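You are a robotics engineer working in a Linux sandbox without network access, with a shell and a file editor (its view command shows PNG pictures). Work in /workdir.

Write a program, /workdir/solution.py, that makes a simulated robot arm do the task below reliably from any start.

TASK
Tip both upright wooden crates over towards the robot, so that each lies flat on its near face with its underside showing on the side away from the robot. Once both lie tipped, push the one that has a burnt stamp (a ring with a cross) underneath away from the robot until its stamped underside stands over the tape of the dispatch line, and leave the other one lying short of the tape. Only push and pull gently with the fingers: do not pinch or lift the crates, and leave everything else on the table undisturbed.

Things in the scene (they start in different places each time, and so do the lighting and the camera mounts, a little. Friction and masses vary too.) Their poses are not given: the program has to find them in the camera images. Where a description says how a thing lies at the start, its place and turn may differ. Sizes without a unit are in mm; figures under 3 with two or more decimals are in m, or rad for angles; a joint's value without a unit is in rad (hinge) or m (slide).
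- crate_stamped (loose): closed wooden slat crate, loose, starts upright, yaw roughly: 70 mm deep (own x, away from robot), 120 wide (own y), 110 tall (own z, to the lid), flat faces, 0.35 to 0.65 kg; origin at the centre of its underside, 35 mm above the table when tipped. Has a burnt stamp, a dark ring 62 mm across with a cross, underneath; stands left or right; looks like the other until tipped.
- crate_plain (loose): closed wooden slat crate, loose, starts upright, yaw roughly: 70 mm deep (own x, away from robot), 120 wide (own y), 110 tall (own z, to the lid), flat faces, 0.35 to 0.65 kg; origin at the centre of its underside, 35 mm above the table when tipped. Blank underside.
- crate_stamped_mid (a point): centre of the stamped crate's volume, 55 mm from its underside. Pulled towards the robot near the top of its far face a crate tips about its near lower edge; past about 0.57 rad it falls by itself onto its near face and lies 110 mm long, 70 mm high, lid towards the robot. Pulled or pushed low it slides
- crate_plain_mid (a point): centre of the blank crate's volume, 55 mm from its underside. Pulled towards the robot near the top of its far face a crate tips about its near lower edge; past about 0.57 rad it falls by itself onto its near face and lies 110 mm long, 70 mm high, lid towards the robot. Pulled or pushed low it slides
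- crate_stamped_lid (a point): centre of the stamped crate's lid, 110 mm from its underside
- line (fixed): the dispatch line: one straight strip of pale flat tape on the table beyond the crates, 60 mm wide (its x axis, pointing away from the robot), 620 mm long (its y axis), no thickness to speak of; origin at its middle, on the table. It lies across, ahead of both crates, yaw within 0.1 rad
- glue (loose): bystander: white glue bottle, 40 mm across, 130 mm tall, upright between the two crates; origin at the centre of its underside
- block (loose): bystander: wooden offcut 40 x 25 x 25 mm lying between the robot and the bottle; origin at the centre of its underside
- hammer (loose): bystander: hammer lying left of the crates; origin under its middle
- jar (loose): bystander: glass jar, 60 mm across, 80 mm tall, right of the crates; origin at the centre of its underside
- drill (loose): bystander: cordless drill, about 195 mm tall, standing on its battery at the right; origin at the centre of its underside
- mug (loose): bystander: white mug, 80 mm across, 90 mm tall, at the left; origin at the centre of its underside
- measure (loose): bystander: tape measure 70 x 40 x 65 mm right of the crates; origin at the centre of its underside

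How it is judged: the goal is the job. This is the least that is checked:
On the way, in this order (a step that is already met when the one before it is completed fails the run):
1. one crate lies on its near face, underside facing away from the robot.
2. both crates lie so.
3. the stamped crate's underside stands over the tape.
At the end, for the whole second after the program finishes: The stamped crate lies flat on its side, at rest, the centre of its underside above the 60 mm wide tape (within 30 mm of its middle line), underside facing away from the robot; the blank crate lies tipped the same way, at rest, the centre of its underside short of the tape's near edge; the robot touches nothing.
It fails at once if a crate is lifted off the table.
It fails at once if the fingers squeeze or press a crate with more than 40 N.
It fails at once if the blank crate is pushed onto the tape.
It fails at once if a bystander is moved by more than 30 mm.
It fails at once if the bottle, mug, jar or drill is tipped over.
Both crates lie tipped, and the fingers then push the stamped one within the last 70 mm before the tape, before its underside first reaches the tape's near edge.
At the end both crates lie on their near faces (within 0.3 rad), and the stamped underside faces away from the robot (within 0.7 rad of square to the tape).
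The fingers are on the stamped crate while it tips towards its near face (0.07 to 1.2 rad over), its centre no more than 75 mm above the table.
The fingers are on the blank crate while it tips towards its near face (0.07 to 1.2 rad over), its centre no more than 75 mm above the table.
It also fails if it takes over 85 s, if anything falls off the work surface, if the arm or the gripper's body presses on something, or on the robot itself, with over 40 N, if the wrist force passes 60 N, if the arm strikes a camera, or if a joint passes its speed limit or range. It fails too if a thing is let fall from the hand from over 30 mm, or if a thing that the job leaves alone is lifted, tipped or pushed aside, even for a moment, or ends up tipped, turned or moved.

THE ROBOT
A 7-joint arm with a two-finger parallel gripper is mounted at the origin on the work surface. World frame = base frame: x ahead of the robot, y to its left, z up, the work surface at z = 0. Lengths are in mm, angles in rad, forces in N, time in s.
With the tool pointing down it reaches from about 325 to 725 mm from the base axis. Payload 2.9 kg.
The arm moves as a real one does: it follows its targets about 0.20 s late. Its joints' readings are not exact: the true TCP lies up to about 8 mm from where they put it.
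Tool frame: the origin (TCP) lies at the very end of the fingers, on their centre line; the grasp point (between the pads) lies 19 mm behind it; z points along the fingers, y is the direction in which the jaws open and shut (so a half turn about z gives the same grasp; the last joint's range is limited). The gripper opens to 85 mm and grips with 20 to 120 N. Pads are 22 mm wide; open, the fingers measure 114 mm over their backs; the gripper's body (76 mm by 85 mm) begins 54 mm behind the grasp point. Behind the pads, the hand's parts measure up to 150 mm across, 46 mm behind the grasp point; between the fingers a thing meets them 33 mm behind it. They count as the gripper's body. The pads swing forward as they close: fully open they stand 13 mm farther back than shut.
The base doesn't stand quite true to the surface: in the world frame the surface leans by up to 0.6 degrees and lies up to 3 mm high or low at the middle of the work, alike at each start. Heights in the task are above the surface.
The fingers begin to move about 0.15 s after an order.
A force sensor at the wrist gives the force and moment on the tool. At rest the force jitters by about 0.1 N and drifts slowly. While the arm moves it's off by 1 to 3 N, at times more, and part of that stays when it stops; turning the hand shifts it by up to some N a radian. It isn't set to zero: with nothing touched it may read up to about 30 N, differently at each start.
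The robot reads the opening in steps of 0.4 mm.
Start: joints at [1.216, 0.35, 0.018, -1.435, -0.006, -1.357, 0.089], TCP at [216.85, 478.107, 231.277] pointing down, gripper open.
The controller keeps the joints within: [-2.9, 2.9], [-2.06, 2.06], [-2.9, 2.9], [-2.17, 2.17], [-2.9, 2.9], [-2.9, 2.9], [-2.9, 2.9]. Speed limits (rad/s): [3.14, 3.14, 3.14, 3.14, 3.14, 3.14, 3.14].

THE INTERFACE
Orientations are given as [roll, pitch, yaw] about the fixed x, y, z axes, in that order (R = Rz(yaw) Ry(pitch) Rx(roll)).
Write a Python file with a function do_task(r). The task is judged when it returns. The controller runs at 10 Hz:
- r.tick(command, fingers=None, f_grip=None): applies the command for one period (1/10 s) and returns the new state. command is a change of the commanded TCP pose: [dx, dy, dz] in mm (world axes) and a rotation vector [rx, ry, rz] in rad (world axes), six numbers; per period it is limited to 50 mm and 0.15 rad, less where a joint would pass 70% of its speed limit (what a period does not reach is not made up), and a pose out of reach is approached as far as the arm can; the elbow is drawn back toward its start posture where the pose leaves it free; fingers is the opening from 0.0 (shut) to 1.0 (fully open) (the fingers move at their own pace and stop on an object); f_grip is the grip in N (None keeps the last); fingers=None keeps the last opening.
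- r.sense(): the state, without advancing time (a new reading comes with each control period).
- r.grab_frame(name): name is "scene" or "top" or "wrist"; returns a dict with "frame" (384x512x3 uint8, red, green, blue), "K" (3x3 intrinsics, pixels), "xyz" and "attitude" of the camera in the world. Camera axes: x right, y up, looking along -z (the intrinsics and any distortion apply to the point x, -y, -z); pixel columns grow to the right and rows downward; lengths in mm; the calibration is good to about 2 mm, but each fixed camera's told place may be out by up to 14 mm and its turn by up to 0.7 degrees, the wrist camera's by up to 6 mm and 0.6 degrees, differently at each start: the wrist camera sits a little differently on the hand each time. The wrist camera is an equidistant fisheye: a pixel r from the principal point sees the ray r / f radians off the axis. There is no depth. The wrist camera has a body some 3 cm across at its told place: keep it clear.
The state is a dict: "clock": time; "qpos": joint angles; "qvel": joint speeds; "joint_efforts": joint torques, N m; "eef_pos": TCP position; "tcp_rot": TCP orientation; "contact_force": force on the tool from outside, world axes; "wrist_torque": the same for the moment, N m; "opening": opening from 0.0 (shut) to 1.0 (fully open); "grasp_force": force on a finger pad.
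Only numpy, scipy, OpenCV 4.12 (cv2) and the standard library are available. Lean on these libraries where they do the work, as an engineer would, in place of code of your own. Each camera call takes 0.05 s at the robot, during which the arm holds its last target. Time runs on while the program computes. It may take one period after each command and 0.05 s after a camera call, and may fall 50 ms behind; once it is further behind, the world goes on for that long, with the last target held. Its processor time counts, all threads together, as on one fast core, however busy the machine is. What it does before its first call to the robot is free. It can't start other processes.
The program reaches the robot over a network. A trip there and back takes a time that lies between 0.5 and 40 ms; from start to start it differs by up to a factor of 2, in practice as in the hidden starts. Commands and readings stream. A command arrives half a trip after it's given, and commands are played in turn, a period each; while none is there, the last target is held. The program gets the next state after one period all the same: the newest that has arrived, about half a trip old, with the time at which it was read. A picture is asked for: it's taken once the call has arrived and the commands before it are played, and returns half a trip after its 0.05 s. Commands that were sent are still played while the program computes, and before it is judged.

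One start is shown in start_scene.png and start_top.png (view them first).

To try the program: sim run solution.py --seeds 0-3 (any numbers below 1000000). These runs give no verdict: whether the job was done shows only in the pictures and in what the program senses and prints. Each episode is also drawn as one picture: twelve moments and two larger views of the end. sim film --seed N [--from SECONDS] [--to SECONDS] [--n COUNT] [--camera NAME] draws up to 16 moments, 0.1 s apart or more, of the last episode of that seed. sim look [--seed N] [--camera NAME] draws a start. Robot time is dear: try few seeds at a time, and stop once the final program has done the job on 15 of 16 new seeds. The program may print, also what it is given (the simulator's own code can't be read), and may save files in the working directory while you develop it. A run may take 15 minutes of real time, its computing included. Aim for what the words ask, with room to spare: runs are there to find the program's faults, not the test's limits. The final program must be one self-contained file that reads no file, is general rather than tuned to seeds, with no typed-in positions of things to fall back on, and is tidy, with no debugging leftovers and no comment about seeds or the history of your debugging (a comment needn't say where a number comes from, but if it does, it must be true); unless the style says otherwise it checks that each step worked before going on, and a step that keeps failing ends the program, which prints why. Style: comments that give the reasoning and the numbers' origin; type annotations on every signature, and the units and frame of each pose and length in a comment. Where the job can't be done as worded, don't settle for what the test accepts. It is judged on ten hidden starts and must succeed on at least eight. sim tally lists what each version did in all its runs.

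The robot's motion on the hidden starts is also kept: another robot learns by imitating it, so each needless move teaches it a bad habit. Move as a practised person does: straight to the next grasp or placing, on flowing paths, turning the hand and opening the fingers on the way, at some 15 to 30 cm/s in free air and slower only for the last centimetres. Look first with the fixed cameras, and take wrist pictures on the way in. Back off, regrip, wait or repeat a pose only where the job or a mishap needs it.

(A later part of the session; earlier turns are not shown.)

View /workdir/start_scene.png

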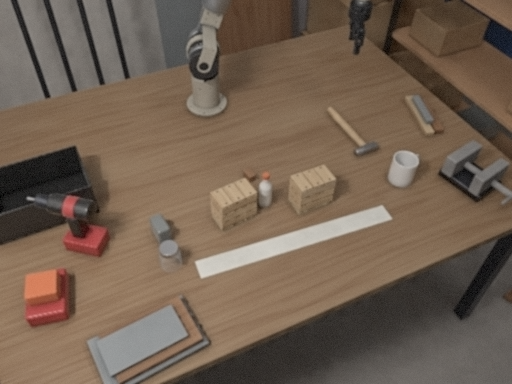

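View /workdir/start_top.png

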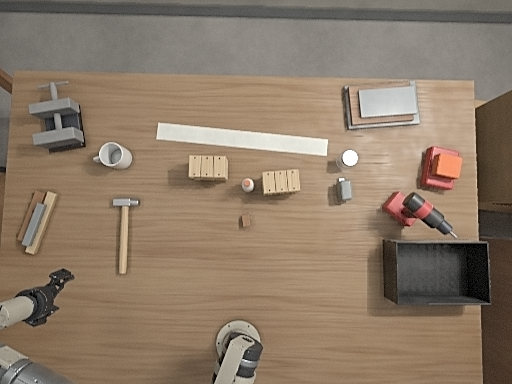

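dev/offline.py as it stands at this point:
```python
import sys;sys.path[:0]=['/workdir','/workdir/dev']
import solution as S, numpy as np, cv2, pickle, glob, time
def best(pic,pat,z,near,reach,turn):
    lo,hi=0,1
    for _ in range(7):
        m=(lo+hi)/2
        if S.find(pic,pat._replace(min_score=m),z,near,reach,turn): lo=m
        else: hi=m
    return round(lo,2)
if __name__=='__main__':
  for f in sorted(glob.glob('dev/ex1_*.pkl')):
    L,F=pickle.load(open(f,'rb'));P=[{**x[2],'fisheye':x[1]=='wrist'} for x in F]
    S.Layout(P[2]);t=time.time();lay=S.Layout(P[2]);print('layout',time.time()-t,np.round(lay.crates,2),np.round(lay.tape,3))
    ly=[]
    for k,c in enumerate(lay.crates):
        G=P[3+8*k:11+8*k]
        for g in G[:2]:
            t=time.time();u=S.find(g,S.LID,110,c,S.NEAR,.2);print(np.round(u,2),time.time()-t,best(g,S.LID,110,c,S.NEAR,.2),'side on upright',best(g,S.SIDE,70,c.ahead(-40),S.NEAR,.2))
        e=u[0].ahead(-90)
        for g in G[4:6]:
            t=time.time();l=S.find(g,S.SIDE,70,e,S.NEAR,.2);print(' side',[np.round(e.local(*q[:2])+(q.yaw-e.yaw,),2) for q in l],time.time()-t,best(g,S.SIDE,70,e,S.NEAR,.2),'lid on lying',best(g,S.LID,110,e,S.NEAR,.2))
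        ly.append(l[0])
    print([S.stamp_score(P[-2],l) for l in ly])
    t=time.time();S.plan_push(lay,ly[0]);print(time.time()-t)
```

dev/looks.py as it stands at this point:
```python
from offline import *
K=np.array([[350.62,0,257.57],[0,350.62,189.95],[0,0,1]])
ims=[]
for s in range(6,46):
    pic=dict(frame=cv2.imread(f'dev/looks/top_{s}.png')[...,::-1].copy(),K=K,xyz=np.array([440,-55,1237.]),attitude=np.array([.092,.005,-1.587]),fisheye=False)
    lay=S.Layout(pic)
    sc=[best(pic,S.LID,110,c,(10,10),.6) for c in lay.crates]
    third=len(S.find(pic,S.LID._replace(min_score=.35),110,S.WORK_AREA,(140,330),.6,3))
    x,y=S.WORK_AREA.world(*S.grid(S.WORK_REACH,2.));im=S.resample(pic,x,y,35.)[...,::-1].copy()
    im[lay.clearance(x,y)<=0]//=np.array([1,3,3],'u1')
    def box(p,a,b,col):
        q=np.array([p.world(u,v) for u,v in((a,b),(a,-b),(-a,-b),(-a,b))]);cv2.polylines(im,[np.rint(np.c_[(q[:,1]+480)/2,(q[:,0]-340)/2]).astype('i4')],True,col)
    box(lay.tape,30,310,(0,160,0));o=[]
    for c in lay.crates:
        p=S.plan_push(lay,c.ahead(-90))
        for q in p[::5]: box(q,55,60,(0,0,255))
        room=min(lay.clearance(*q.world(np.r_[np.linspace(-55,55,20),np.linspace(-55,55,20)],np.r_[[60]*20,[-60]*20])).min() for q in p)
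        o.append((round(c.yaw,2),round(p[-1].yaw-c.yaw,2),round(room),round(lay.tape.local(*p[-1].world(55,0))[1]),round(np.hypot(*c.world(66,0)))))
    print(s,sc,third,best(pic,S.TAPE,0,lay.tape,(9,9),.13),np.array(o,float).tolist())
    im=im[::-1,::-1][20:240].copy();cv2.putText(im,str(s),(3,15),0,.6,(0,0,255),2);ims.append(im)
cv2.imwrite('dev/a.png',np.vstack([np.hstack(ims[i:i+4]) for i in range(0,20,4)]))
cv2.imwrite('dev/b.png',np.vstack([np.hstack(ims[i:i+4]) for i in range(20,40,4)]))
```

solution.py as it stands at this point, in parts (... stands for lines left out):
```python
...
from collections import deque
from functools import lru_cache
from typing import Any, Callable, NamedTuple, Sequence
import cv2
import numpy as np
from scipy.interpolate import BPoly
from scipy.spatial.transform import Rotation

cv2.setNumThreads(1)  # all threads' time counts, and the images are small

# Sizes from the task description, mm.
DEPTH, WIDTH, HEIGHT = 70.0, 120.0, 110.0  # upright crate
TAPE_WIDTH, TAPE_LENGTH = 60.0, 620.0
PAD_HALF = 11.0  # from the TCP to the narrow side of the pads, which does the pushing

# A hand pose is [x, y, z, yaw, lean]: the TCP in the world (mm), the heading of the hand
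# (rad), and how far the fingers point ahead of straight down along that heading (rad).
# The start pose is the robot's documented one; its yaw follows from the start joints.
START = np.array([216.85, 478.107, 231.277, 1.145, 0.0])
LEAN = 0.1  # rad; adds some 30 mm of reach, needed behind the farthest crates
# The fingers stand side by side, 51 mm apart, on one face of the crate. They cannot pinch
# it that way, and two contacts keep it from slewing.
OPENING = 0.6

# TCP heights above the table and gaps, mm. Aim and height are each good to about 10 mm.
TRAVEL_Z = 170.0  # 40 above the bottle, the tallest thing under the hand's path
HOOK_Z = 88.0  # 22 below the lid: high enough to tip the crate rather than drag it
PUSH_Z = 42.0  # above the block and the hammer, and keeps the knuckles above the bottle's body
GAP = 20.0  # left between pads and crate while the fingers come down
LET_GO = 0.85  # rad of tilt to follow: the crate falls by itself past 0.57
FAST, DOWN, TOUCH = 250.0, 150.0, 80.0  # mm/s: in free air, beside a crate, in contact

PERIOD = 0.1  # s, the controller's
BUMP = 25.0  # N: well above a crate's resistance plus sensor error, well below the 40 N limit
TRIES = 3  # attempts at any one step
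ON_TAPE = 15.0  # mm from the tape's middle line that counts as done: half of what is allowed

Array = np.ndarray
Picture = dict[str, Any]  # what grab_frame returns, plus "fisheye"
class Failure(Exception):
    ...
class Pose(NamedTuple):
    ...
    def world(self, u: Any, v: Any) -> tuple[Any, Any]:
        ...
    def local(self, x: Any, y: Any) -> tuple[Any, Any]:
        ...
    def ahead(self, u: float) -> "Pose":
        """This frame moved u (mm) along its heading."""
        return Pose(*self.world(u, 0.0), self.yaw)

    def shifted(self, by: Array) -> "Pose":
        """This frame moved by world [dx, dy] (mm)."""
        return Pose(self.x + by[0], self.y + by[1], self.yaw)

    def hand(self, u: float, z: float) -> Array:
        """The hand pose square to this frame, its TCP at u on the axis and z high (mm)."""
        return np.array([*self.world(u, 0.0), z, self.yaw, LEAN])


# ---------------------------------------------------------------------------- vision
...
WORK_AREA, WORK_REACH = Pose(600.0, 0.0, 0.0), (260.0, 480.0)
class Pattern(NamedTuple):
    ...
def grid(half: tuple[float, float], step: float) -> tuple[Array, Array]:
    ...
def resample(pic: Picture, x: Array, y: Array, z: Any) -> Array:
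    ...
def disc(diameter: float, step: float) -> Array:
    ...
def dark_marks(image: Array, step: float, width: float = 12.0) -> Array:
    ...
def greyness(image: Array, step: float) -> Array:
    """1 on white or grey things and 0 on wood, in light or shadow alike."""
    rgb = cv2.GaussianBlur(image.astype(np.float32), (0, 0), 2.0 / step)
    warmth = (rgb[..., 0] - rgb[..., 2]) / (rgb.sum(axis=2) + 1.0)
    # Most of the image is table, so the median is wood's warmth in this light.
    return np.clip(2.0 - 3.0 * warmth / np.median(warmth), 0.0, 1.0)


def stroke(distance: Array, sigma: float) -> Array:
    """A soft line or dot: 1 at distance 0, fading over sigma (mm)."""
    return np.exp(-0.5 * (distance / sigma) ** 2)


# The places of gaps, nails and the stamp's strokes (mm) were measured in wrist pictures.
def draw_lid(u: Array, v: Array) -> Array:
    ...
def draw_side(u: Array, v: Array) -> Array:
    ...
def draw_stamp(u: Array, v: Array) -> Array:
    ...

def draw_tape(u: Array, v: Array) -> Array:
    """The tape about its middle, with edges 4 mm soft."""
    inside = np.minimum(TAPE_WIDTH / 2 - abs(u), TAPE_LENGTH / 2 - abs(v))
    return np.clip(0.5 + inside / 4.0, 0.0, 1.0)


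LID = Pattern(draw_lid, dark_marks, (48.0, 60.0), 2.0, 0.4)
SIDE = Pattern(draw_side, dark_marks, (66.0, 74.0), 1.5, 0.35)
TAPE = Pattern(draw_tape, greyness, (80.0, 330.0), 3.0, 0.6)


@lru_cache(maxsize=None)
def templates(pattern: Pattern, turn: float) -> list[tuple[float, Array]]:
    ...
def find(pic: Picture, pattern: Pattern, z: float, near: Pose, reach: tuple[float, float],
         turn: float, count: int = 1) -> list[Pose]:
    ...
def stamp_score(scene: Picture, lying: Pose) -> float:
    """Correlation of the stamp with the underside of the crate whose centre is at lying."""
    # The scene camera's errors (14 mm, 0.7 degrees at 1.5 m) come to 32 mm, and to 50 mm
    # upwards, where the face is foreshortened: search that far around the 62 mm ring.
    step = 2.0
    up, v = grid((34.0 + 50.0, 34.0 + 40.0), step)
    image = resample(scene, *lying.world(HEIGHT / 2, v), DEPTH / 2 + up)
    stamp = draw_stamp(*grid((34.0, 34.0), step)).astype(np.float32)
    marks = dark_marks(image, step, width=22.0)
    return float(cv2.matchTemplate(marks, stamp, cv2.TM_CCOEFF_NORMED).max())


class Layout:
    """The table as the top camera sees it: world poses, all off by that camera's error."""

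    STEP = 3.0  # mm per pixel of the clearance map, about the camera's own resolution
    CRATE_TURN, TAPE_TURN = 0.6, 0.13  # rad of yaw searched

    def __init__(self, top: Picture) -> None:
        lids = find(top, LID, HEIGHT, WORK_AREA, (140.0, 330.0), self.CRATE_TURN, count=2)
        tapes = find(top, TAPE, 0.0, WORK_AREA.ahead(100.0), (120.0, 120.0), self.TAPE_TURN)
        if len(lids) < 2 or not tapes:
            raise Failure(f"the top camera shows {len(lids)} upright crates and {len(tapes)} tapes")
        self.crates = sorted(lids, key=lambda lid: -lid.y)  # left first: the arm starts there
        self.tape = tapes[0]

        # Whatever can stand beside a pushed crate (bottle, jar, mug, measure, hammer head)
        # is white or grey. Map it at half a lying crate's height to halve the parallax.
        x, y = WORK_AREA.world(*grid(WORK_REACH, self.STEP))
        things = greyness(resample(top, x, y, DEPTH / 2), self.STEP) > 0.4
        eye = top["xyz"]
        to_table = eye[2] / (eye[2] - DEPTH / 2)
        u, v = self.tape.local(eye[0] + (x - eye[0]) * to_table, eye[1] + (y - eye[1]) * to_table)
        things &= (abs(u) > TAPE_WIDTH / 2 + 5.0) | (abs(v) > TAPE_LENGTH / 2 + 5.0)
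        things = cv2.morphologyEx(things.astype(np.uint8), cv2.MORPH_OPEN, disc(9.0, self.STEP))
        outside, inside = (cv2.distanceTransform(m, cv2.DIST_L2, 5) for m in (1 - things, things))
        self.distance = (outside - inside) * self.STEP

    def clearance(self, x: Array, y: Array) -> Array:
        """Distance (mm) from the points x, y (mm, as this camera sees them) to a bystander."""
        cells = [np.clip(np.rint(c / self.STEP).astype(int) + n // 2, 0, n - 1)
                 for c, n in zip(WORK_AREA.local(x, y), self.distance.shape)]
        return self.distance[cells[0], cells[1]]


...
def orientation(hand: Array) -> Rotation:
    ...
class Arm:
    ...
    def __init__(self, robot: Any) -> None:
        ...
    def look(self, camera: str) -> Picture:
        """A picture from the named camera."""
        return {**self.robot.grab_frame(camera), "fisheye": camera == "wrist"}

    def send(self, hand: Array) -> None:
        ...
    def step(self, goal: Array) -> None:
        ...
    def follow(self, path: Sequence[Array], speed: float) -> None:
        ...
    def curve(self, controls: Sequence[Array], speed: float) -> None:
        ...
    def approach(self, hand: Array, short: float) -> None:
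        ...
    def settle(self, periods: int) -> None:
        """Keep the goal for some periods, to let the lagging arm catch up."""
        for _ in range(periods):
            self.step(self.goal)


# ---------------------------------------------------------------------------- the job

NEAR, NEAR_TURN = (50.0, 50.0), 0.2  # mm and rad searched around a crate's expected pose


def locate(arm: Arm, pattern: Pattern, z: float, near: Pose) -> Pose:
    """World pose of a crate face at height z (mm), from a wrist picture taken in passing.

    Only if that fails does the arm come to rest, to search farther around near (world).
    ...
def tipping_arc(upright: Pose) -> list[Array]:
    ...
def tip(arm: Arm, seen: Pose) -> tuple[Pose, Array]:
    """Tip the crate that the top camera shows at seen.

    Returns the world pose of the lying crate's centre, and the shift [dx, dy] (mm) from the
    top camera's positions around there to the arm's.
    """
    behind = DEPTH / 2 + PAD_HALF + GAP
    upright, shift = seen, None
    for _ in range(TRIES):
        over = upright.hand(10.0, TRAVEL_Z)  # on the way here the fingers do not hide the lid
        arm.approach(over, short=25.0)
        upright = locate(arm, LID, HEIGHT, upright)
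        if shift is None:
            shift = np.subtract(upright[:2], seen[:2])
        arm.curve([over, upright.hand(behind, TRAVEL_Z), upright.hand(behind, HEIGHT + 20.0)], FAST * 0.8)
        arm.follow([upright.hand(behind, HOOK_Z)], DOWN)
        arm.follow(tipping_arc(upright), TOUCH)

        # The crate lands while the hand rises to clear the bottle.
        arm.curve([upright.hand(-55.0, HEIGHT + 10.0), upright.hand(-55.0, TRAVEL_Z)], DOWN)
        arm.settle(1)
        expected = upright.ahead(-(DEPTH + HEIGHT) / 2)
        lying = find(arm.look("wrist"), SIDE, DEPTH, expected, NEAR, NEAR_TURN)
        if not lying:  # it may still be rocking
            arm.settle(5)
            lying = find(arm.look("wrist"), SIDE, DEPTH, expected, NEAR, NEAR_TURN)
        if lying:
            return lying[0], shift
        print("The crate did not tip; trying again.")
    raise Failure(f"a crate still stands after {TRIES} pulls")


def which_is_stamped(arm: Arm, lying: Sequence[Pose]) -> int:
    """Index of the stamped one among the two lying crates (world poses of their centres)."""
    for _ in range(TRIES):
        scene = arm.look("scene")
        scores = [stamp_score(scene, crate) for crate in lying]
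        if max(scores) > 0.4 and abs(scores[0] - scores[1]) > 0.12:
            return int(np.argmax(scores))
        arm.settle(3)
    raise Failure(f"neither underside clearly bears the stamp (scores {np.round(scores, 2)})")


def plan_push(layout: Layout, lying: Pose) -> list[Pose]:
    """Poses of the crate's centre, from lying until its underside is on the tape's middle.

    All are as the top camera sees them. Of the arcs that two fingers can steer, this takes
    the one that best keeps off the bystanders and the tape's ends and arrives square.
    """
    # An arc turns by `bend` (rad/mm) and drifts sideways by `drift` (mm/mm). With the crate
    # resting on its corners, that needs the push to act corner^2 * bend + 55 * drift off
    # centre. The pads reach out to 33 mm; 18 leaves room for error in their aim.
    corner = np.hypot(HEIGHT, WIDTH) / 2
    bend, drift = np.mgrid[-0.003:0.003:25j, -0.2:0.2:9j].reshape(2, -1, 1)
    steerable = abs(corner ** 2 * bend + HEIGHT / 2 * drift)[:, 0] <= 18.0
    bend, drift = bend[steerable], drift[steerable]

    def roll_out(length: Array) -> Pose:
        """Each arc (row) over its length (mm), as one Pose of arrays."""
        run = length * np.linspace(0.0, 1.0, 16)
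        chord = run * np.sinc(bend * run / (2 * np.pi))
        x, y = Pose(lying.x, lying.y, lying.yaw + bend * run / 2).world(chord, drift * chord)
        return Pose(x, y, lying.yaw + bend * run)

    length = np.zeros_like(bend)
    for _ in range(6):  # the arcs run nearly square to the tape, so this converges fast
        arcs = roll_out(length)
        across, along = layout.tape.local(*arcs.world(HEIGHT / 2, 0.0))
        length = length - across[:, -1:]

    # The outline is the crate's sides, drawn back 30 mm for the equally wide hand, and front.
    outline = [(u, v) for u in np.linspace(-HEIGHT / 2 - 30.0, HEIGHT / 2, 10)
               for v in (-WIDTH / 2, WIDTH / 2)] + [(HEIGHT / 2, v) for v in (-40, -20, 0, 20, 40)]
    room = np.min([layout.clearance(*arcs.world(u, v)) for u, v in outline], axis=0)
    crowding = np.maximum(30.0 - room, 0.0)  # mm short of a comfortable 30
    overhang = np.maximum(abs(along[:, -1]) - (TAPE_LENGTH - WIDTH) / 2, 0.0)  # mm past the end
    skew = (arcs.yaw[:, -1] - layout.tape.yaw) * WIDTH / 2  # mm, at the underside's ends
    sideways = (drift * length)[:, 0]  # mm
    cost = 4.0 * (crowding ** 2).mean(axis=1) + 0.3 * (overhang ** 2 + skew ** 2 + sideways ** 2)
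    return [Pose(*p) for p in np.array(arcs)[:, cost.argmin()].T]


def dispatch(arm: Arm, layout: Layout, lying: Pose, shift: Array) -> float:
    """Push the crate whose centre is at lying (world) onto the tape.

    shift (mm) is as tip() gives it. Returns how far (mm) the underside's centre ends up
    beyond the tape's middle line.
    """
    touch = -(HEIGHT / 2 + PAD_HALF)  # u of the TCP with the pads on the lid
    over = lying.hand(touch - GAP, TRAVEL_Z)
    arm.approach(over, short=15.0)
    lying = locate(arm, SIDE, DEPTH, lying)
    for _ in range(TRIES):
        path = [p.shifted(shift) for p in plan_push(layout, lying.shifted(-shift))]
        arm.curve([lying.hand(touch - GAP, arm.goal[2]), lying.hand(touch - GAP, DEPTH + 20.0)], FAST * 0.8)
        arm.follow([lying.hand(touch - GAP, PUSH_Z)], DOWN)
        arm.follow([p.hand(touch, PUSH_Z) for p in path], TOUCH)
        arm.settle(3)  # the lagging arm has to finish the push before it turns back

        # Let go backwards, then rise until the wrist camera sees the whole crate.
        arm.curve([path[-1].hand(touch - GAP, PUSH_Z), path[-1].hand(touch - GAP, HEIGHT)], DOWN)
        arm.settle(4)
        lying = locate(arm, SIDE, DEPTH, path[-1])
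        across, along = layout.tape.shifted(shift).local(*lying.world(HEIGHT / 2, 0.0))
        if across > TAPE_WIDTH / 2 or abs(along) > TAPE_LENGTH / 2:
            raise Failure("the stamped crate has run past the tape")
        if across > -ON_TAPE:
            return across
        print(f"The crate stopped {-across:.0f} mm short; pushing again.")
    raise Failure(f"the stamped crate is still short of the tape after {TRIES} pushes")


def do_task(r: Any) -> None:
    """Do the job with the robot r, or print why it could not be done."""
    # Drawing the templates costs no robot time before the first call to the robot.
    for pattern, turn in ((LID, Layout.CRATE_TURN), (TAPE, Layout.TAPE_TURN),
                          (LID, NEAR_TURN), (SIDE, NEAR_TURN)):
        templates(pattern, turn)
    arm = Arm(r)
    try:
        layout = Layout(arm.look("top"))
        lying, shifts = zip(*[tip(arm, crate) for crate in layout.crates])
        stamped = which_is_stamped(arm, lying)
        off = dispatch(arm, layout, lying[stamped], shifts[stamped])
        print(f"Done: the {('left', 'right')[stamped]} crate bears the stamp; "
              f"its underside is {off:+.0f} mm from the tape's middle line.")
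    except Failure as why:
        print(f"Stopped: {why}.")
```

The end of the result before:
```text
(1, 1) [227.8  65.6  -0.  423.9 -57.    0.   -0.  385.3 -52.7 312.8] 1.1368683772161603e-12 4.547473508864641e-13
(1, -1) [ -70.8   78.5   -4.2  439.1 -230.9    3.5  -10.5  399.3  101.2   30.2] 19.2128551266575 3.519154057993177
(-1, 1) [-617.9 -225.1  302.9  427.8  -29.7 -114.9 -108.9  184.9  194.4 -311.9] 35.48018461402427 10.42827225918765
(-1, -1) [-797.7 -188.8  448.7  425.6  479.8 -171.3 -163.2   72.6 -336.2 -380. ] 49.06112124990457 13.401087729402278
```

```bash
cd /workdir; python3 - <<'E'
s=open('solution.py').read()
def rep(a,b):
    global s
    assert s.count(a)==1,a
    s=s.replace(a,b)
def between(a,b,new):
    global s
    i=s.index(a);j=s.index(b,i);s=s[:i]+new+s[j:]
rep('''TAPE_WIDTH, TAPE_LENGTH = 60.0, 620.0
''','''TAPE_WIDTH, TAPE_LENGTH = 60.0, 620.0
BOTTLE_RADIUS, BOTTLE_HEIGHT = 20.0, 130.0
BLOCK_LENGTH, BLOCK_SIDE = 40.0, 25.0
''')
rep('''farthest crates
''','''farthest crates
# From logged joint angles: the wrist lies 313 mm behind the TCP, and with the hand low the
# elbow's limit keeps it at least 367 mm from the base axis.
TOOL_LENGTH, WRIST_NEAREST = 313.0, 378.0
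''')
between('    def hand(self','\n\n# ------','''    def hand(self, u: float, z: float, lean: float = LEAN) -> Array:
        """The hand pose square to this frame, its TCP at u on the axis and z high (mm).

        Close to the base it leans less than asked (rad), so that the wrist stays in reach.
        """
        x, y = self.world(u, 0.0)
        return np.array([x, y, z, self.yaw, min(lean, (np.hypot(x, y) - WRIST_NEAREST) / TOOL_LENGTH)])
''')
rep('''def stroke(''','''def redness(image: Array, step: float) -> Array:
    """The log ratio of red to green, which lighting hardly changes."""
    level = np.log(cv2.GaussianBlur(image.astype(np.float32), (0, 0), 2.0 / step) + 5.0)
    return level[..., 0] - level[..., 1]


def relief(image: Array, step: float) -> Array:
    """Log brightness against the surrounding 5 mm, clipped so that faint edges count too."""
    level = np.log(cv2.cvtColor(image, cv2.COLOR_RGB2GRAY).astype(np.float32) + 30.0)
    return np.clip(level - cv2.GaussianBlur(level, (0, 0), 5.0 / step), -0.08, 0.08)


def stroke(''')
between('LID = Pattern','@lru','''def draw_cap(u: Array, v: Array) -> Array:
    """The bottle's orange cap, some 20 mm across, about its centre and against the white body."""
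    return np.clip(0.5 + (10.0 - np.hypot(u, v)) / 6.0, 0.0, 1.0)


def draw_block(u: Array, v: Array) -> Array:
    """The block about its centre. It has the table's colour, but a rim of shade outlines it."""
    inside = np.minimum(BLOCK_LENGTH / 2 - abs(u), BLOCK_SIDE / 2 - abs(v))
    return inside * stroke(inside, 3.5)


LID = Pattern(draw_lid, dark_marks, (48.0, 60.0), 2.0, 0.4)
SIDE = Pattern(draw_side, dark_marks, (66.0, 74.0), 2.0, 0.35)
TAPE = Pattern(draw_tape, greyness, (80.0, 330.0), 3.0, 0.6)
CAP = Pattern(draw_cap, redness, (18.0, 18.0), 2.0, 0.6)
BLOCK = Pattern(draw_block, relief, (30.0, 24.0), 2.0, 0.35)


''')
rep('''    CRATE_TURN, TAPE_TURN = 0.6, 0.13  # rad of yaw searched
''','''    CRATE_TURN, TAPE_TURN, BLOCK_TURN = 0.6, 0.13, 0.8  # rad of yaw searched
''')
between('        # Whatever can stand','        x, y = WORK_AREA.world','''        # The jar's lid, the mug, the measure and the hammer's head are white or grey, as is
        # the tape. They are mapped at half a lying crate's height to halve the parallax.
''')
rep("self.STEP) > 0.4","self.STEP) > 0.5")
rep('''disc(9.0, self.STEP))
''','''disc(15.0, self.STEP))

        # The bottle and the block come closest to the crates, so each is found for itself:
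        # the bottle between the crates, the block on the robot's side of the bottle.
        left, right = self.crates
        middle = Pose(WORK_AREA.x, (left.y + right.y) / 2, 0.0)
        between = (left.y - right.y - WIDTH) / 2
        for cap in find(top, CAP, BOTTLE_HEIGHT, middle, (130.0, between), 0.0):
            things[np.hypot(*cap.local(x, y)) <= BOTTLE_RADIUS] = 1
            for block in find(top, BLOCK, BLOCK_SIDE, cap.ahead(-160.0), (125.0, 130.0), self.BLOCK_TURN):
                u, v = block.local(x, y)
                things[(abs(u) <= BLOCK_LENGTH / 2) & (abs(v) <= BLOCK_SIDE / 2)] = 1
''')
between('    def clearance','\n\n# ------','''    def clearance(self, frame: Pose, back: float, front: float) -> Array:
        """Least distance (mm) to a bystander from a crate-wide patch, negative if they overlap.

        The patch spans u = back to front (mm) of frame, which may be a Pose of arrays.
        """
        sides = [(u, v) for u in np.linspace(back, front, 15) for v in (-WIDTH / 2, WIDTH / 2)]
        ends = [(u, v) for u in (back, front) for v in np.linspace(-WIDTH / 2, WIDTH / 2, 13)]
        points = np.array([frame.world(u, v) for u, v in sides + ends]).swapaxes(0, 1)
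        rows, columns = (np.clip(np.rint(c / self.STEP).astype(int) + n // 2, 0, n - 1)
                         for c, n in zip(WORK_AREA.local(*points), self.distance.shape))
        return self.distance[rows, columns].min(axis=0)

    def landing_room(self, upright: Pose) -> Array:
        """The clearance (mm) that the crate standing at upright will have once tipped."""
        return self.clearance(upright, -DEPTH / 2 - HEIGHT, -DEPTH / 2)


# ---------------------------------------------------------------------------- planning
# All poses in this section are in the world as the top camera sees it.

def steerable(length: float, max_drift: float) -> tuple[Array, Array]:
    """The arcs along which two fingers can push a crate this long (mm) without it slewing.

    An arc turns by bend (rad/mm) and drifts left by drift (mm/mm); one arc per row.
    """
    # With the crate resting on its corners, an arc needs the push to act
    # corner^2 * bend + length / 2 * drift off centre (ellipsoidal friction limit surface).
    # The pads reach out to 33 mm; 18 leaves room for error in their aim.
    corner = np.hypot(length, WIDTH) / 2
    bend, drift = np.mgrid[-0.006:0.006:41j, -max_drift:max_drift:7j].reshape(2, -1)
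    possible = abs(corner ** 2 * bend + length / 2 * drift) <= 18.0
    return bend[possible, None], drift[possible, None]


def roll_out(start: Pose, bend: Array, drift: Array, run: Array) -> Pose:
    """A crate's centre after going run (mm, by column) from start along each arc (by row)."""
    chord = run * np.sinc(bend * run / (2 * np.pi))
    x, y = Pose(start.x, start.y, start.yaw + bend * run / 2).world(chord, drift * chord)
    return Pose(x, y, start.yaw + bend * run)


def plan_nudge(layout: Layout, upright: Pose) -> list[Pose]:
    """Poses of an upright crate along the least push that gives it room to fall."""
    bend, drift = steerable(DEPTH, max_drift=0.3)
    run = np.linspace(0.0, 60.0, 13)
    arcs = roll_out(upright, bend, drift, run)
    room = np.minimum.accumulate(layout.clearance(arcs, -DEPTH / 2, DEPTH / 2), axis=1)
    to_tape = -layout.tape.local(*arcs.world(DEPTH / 2, 0.0))[0] - TAPE_WIDTH / 2
    crowding = sum(np.maximum(20.0 - gap, 0.0) ** 2  # mm short of 20
                   for gap in (room, to_tape, layout.landing_room(arcs)))
    cost = crowding + 0.01 * (run ** 2 + (bend * run * WIDTH / 2) ** 2)
    arc, end = np.unravel_index(cost.argmin(), cost.shape)
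    return [Pose(*p) for p in np.array(arcs)[:, arc, :end + 1].T]


def plan_push(layout: Layout, lying: Pose) -> list[Pose]:
    """Poses of a lying crate's centre from here until its underside is on the tape's middle.

    The arc is the one that best keeps off the bystanders and the tape's ends and ends square.
    """
    bend, drift = steerable(HEIGHT, max_drift=0.2)
    length = np.zeros_like(bend)
    for _ in range(6):  # the useful arcs run nearly square to the tape, so this converges fast
        arcs = roll_out(lying, bend, drift, length * np.linspace(0.0, 1.0, 12))
        across, along = layout.tape.local(*arcs.world(HEIGHT / 2, 0.0))
        length = length - across[:, -1:]

    room = layout.clearance(arcs, -HEIGHT / 2 - 20.0, HEIGHT / 2)  # 20 more for the hand
    crowding = np.maximum(30.0 - room, 0.0)  # mm short of a comfortable 30
    overhang = np.maximum(abs(along[:, -1]) - (TAPE_LENGTH - WIDTH) / 2, 0.0)  # mm past the end
    skew = (arcs.yaw[:, -1] - layout.tape.yaw) * WIDTH / 2  # mm, at the underside's ends
    sideways = (drift * length)[:, 0]  # mm
    cost = 4.0 * (crowding ** 2).mean(axis=1) + 0.3 * (overhang ** 2 + skew ** 2 + sideways ** 2)
    return [Pose(*p) for p in np.array(arcs)[:, cost.argmin()].T]
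''')
i=s.rindex('def plan_push');j=s.index('def dispatch');s=s[:i]+s[j:]
rep('''        return {**self.robot.grab_frame(camera), "fisheye": camera == "wrist"}
''','''        pic = {**self.robot.grab_frame(camera), "fisheye": camera == "wrist"}
        if camera == "wrist":  # finer than the patterns' 2 mm: blur it so thin gaps do not alias
            pic["frame"] = cv2.GaussianBlur(pic["frame"], (0, 0), 1.2)
        return pic
''')
rep("(50.0, 50.0), 0.2  #","(46.0, 46.0), 0.1  #")
between('def tip(','        arm.curve([over,','''def make_room(arm: Arm, layout: Layout, seen: Pose) -> Pose:
    """Turn the upright crate aside if it would fall on a bystander; return where it stands.

    Both poses are as the top camera sees them.
    """
    # Low on the near face the crate slides. Leaning 0.3 rad at 48 mm up keeps the gripper's
    # body, which starts 73 mm behind the TCP, above the lid.
    touch, z, lean = -(DEPTH / 2 + PAD_HALF), 48.0, 0.3
    upright, shift = seen, None
    for _ in range(TRIES):
        if layout.landing_room(seen) >= LANDING_ROOM:
            return seen
        path = plan_nudge(layout, seen)
        if len(path) == 1:
            break
        if shift is None:
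            arm.approach(seen.hand(touch - GAP, TRAVEL_Z, lean), short=15.0)
            upright = locate(arm, LID, HEIGHT, seen)
            shift = np.subtract(upright[:2], seen[:2])
        path = [p.shifted(shift) for p in path]
        arm.curve([upright.hand(touch - GAP, h, lean) for h in (arm.goal[2], HEIGHT)], CURVE)
        arm.follow([upright.hand(touch - GAP, z, lean)], DOWN)
        arm.follow([p.hand(touch, z, lean) for p in path], TOUCH)
        arm.settle(3)  # the lagging arm has to finish the push before it turns back
        arm.curve([path[-1].hand(touch - GAP, z, lean), path[-1].hand(touch - GAP, HEIGHT, lean),
                   path[-1].hand(touch - GAP / 2, TRAVEL_Z)], CURVE)
        upright = locate(arm, LID, HEIGHT, path[-1])
        seen = upright.shifted(-shift)
    if layout.landing_room(seen) <= 0.0:
        raise Failure("a crate cannot be tipped without falling on a bystander")
    return seen


def tip(arm: Arm, seen: Pose) -> tuple[Pose, Array]:
    """Tip the crate that stands at seen in the top camera's view.

    Returns the world pose of the lying crate's centre, and the shift [dx, dy] (mm) from the
    top camera's positions around there to the arm's.
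    """
    behind = DEPTH / 2 + PAD_HALF + GAP
    upright, shift = seen, None
    for _ in range(TRIES):
        over = upright.hand(10.0, TRAVEL_Z)  # on the way here the fingers do not hide the lid
        arm.approach(over, short=25.0)
        upright = locate(arm, LID, HEIGHT, upright)
        if shift is None:
            shift = np.subtract(upright[:2], seen[:2])
''')
s=s.replace("FAST * 0.8","CURVE")
rep("FAST, DOWN, TOUCH = 250.0, 150.0, 80.0  # mm/s: in free air, beside a crate, in contact","LANDING_ROOM = 8.0  # the least gap to a bystander with which a crate is left to fall\n\n# Speeds, mm/s: in free air, on bends, up and down beside a crate, and in contact.\nFAST, CURVE, DOWN, TOUCH = 250.0, 200.0, 150.0, 80.0")
rep("max(scores) > 0.4 and abs(scores[0] - scores[1]) > 0.12","max(scores) > 0.5 and abs(scores[0] - scores[1]) > 0.15")
rep("(TAPE, Layout.TAPE_TURN),\n                          (LID","(TAPE, Layout.TAPE_TURN),\n                          (BLOCK, Layout.BLOCK_TURN), (LID")
rep("zip(*[tip(arm, crate) for","zip(*[tip(arm, make_room(arm, layout, crate)) for")
open('solution.py','w').write(s)

s=open('dev/offline.py').read()
s=s.replace("S.NEAR,.2","S.NEAR,.1").replace("{**x[2],'fisheye':x[1]=='wrist'}","{**x[2],'fisheye':x[1]=='wrist','frame':cv2.GaussianBlur(x[2]['frame'],(0,0),1.2) if x[1]=='wrist' else x[2]['frame']}")
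open('dev/offline.py','w').write(s)
E
cat > dev/looks.py <<'E'
from offline import *
K=np.array([[350.62,0,257.57],[0,350.62,189.95],[0,0,1]])
ims=[];a0,a1=int(sys.argv[1]),int(sys.argv[1])+40
of=S.find;calls=[]
def spy(*a,**k): calls.append(a);return of(*a,**k)
for s in range(a0,a1):
    pic=dict(frame=cv2.imread(f'dev/looks/top_{s}.png')[...,::-1].copy(),K=K,xyz=np.array([440,-55,1237.]),attitude=np.array([.092,.005,-1.587]),fisheye=False)
    calls.clear();S.find=spy;lay=S.Layout(pic);S.find=of
    sc=[best(*a) for a in calls[2:]]
    x,y=S.WORK_AREA.world(*S.grid(S.WORK_REACH,2.));im=S.resample(pic,x,y,35.)[...,::-1].copy()
    im[cv2.resize(lay.distance,im.shape[1::-1])<=0]//=np.array([1,3,3],'u1')
    def box(p,a,b,col):
        q=np.array([p.world(u,v) for u,v in((a,b),(a,-b),(-a,-b),(-a,b))]);cv2.polylines(im,[np.rint(np.c_[(q[:,1]+480)/2,(q[:,0]-340)/2]).astype('i4')],True,col)
    box(lay.tape,30,310,(0,160,0));o=[]
    for c in lay.crates:
        lr=lay.landing_room(c)
        if lr<S.LANDING_ROOM:
            n=S.plan_nudge(lay,c);print('   nudge',lr,len(n)*5-5,round(n[-1].yaw-c.yaw,2),lay.landing_room(n[-1]),min(lay.clearance(q,-35,35) for q in n));c=n[-1];box(c,35,60,(255,0,0))
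        p=S.plan_push(lay,c.ahead(-90))
        for q in p[::11]: box(q,55,60,(0,0,255))
        room=min(lay.clearance(q,-55,55) for q in p)
        o.append((round(c.yaw,2),round(p[-1].yaw-c.yaw,2),round(lr),round(room),round(lay.tape.local(*p[-1].world(55,0))[1])))
    print(s,sc,np.array(o,float).tolist())
    im=im[::-1,::-1][30:260].copy();cv2.putText(im,str(s),(3,15),0,.6,(0,0,255),2);ims.append(im)
cv2.imwrite('dev/a.png',np.vstack([np.hstack(ims[i:i+4]) for i in range(0,20,4)]))
cv2.imwrite('dev/b.png',np.vstack([np.hstack(ims[i:i+4]) for i in range(20,40,4)]))
E
python3 dev/offline.py; python3 dev/looks.py 6
```

View /workdir/dev/a.png

View /workdir/dev/b.png

```text
layout 0.3618786334991455 [[ 6.58e+02  1.68e+02 -3.70e-01]
 [ 5.86e+02 -1.86e+02  0.00e+00]] [ 7.30e+02 -1.50e+01 -1.04e-01]
[[ 6.4178e+02  1.5923e+02 -3.7000e-01]] 0.030885696411132812 0.62 side on upright 0.13
[[ 6.4178e+02  1.5923e+02 -3.7000e-01]] 0.029000043869018555 0.57 side on upright 0.14
 side [] 0.043801069259643555 0.17 lid on lying 0.21
 side [array([-2.  , -8.  ,  0.02])] 0.04228687286376953 0.53 lid on lying 0.2
[[ 570. -192.    0.]] 0.02862405776977539 0.53 side on upright 0.15
[[ 570. -192.    0.]] 0.028638601303100586 0.55 side on upright 0.12
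 side [] 0.04263591766357422 0.25 lid on lying 0.26
 side [array([28., -2.,  0.])] 0.042542457580566406 0.48 lid on lying 0.22
[0.34056493639945984, 0.5933165550231934]
0.017235755920410156
layout 0.36460304260253906 [[ 6.20e+02  2.28e+02  1.30e-01]
 [ 6.24e+02 -2.20e+02 -1.70e-01]] [7.03e+02 4.80e+01 8.70e-02]
[[6.2491e+02 2.0646e+02 1.3000e-01]] 0.02851414680480957 0.86 side on upright 0.2
[[6.2491e+02 2.0646e+02 1.3000e-01]] 0.02844977378845215 0.74 side on upright 0.12
 side [array([30.,  0.,  0.])] 0.04317307472229004 0.57 lid on lying 0.26
 side [array([-2., -2.,  0.])] 0.043050527572631836 0.66 lid on lying 0.25
[[ 6.2857e+02 -2.4105e+02 -1.7000e-01]] 0.02897500991821289 0.84 side on upright 0.21
[[ 6.2857e+02 -2.4105e+02 -1.7000e-01]] 0.029996156692504883 0.8 side on upright 0.14
 side [array([ 3.e+01, -6.e+00,  2.e-02])] 0.04450106620788574 0.51 lid on lying 0.27
 side [array([-2., -4.,  0.])] 0.04251384735107422 0.66 lid on lying 0.25
[0.31112250685691833, 0.9030894041061401]
0.006329774856567383
6 [0.67, 0.78] [[-0.23, 0.19, 40.0, 39.0, 156.0], [0.03, -0.15, 21.0, 21.0, -244.0]]
7 [0.65, 0.47] [[-0.07, -0.04, 70.0, 70.0, 151.0], [-0.03, -0.04, 45.0, 45.0, -225.0]]
8 [0.67, 0.72] [[-0.1, 0.1, 38.0, 38.0, 164.0], [-0.17, 0.15, 68.0, 60.0, -251.0]]
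9 [0.8, 0.56] [[-0.2, 0.15, 94.0, 94.0, 178.0], [-0.17, 0.1, 68.0, 51.0, -244.0]]
10 [0.77, 0.75] [[-0.07, -0.05, 61.0, 55.0, 148.0], [0.23, -0.32, 33.0, 31.0, -105.0]]
11 [0.64, 0.38] [[-0.03, -0.2, 15.0, 15.0, 220.0], [-0.13, 0.04, 100.0, 100.0, -184.0]]
   nudge 3.0 25 0.13 21.581398 42.0
12 [0.77, 0.36] [[0.1, -0.2, 82.0, 81.0, 147.0], [0.13, -0.15, 3.0, 21.0, -145.0]]
13 [0.81, 0.62] [[0.1, -0.05, 111.0, 111.0, 168.0], [-0.2, 0.27, 35.0, 27.0, -152.0]]
14 [0.75, 0.37] [[-0.07, 0.13, 46.0, 45.0, 166.0], [-0.2, 0.23, 50.0, 32.0, -115.0]]
15 [0.93, 0.63] [[-0.03, -0.12, 90.0, 64.0, 151.0], [0.17, -0.29, 81.0, 56.0, -130.0]]
16 [0.7, 0.81] [[0.07, -0.11, 103.0, 75.0, 159.0], [0.17, -0.21, 59.0, 57.0, -133.0]]
17 [0.89, 0.66] [[-0.03, -0.05, 95.0, 61.0, 158.0], [-0.13, 0.1, 41.0, 31.0, -244.0]]
18 [0.8, 0.63] [[-0.07, -0.05, 69.0, 43.0, 137.0], [0.23, -0.23, 108.0, 102.0, -162.0]]
19 [0.74, 0.59] [[-0.07, -0.05, 108.0, 75.0, 142.0], [-0.1, 0.0, 62.0, 62.0, -171.0]]
20 [0.72, 0.65] [[-0.1, 0.05, 57.0, 57.0, 102.0], [-0.13, 0.06, 52.0, 51.0, -194.0]]
21 [0.86, 0.73] [[-0.23, 0.13, 72.0, 27.0, 134.0], [0.03, -0.14, 46.0, 46.0, -139.0]]
22 [0.68, 0.76] [[0.27, -0.38, 60.0, 60.0, 251.0], [-0.17, 0.17, 51.0, 51.0, -136.0]]
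23 [0.87, 0.67] [[-0.17, 0.06, 68.0, 68.0, 140.0], [-0.17, 0.06, 67.0, 66.0, -226.0]]
   nudge 3.0 25 0.12 19.772099 32.3628
24 [0.87, 0.76] [[0.09, -0.04, 3.0, 20.0, 214.0], [-0.1, 0.13, 21.0, 21.0, -106.0]]
25 [0.7, 0.73] [[0.17, -0.05, 35.0, 35.0, 190.0], [0.27, -0.16, 86.0, 84.0, -94.0]]
26 [0.73, 0.38] [[-0.07, 0.07, 68.0, 63.0, 240.0], [-0.03, 0.03, 93.0, 93.0, -162.0]]
27 [0.88, 0.67] [[0.0, -0.11, 63.0, 63.0, 216.0], [0.07, -0.19, 59.0, 36.0, -101.0]]
28 [0.84, 0.73] [[0.0, -0.13, 48.0, 48.0, 103.0], [0.33, -0.28, 59.0, 54.0, -132.0]]
   nudge 6.0 15 -0.05 22.1814 41.9535
29 [0.81, 0.7] [[0.15, -0.19, 6.0, 22.0, 122.0], [0.0, 0.0, 33.0, 33.0, -99.0]]
30 [0.62, 0.73] [[-0.03, 0.0, 84.0, 84.0, 162.0], [0.13, -0.14, 45.0, 45.0, -151.0]]
31 [0.73, 0.54] [[0.17, -0.22, 42.0, 42.0, 146.0], [-0.13, 0.09, 36.0, 36.0, -133.0]]
32 [0.77, 0.7] [[-0.27, 0.31, 74.0, 63.0, 90.0], [0.03, 0.04, 78.0, 78.0, -195.0]]
33 [0.71, 0.77] [[-0.17, 0.06, 95.0, 95.0, 180.0], [-0.1, 0.0, 54.0, 50.0, -225.0]]
34 [0.81, 0.82] [[-0.23, 0.19, 35.0, 32.0, 101.0], [0.17, -0.22, 85.0, 82.0, -171.0]]
   nudge -9.5907 40 0.22 18.0 32.9535
35 [0.78, 0.74] [[0.23, -0.12, 98.0, 83.0, 204.0], [0.08, 0.09, -10.0, 18.0, -91.0]]
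36 [0.88, 0.66] [[-0.2, 0.16, 33.0, 33.0, 129.0], [0.17, -0.23, 55.0, 39.0, -163.0]]
37 [0.75, 0.59] [[-0.17, 0.07, 54.0, 39.0, 107.0], [0.1, -0.07, 63.0, 63.0, -252.0]]
38 [0.72, 0.74] [[0.07, -0.1, 69.0, 69.0, 190.0], [-0.3, 0.28, 84.0, 69.0, -209.0]]
39 [0.81, 0.75] [[-0.07, 0.0, 67.0, 54.0, 187.0], [-0.03, 0.0, 72.0, 72.0, -182.0]]
40 [0.85, 0.68] [[-0.2, 0.11, 68.0, 67.0, 132.0], [-0.07, -0.03, 47.0, 47.0, -138.0]]
41 [0.79, 0.76] [[0.1, -0.06, 37.0, 37.0, 128.0], [0.1, -0.07, 85.0, 63.0, -145.0]]
42 [0.85, 0.57] [[-0.03, 0.0, 106.0, 105.0, 159.0], [0.13, -0.15, 83.0, 42.0, -143.0]]
43 [0.74, 0.8] [[0.2, -0.19, 22.0, 22.0, 194.0], [-0.17, 0.2, 53.0, 39.0, -206.0]]
44 [0.88, 0.57] [[-0.03, 0.03, 72.0, 72.0, 251.0], [-0.07, 0.19, 59.0, 33.0, -110.0]]
45 [0.79, 0.73] [[0.07, 0.0, 54.0, 52.0, 188.0], [0.13, -0.12, 87.0, 87.0, -175.0]]
```

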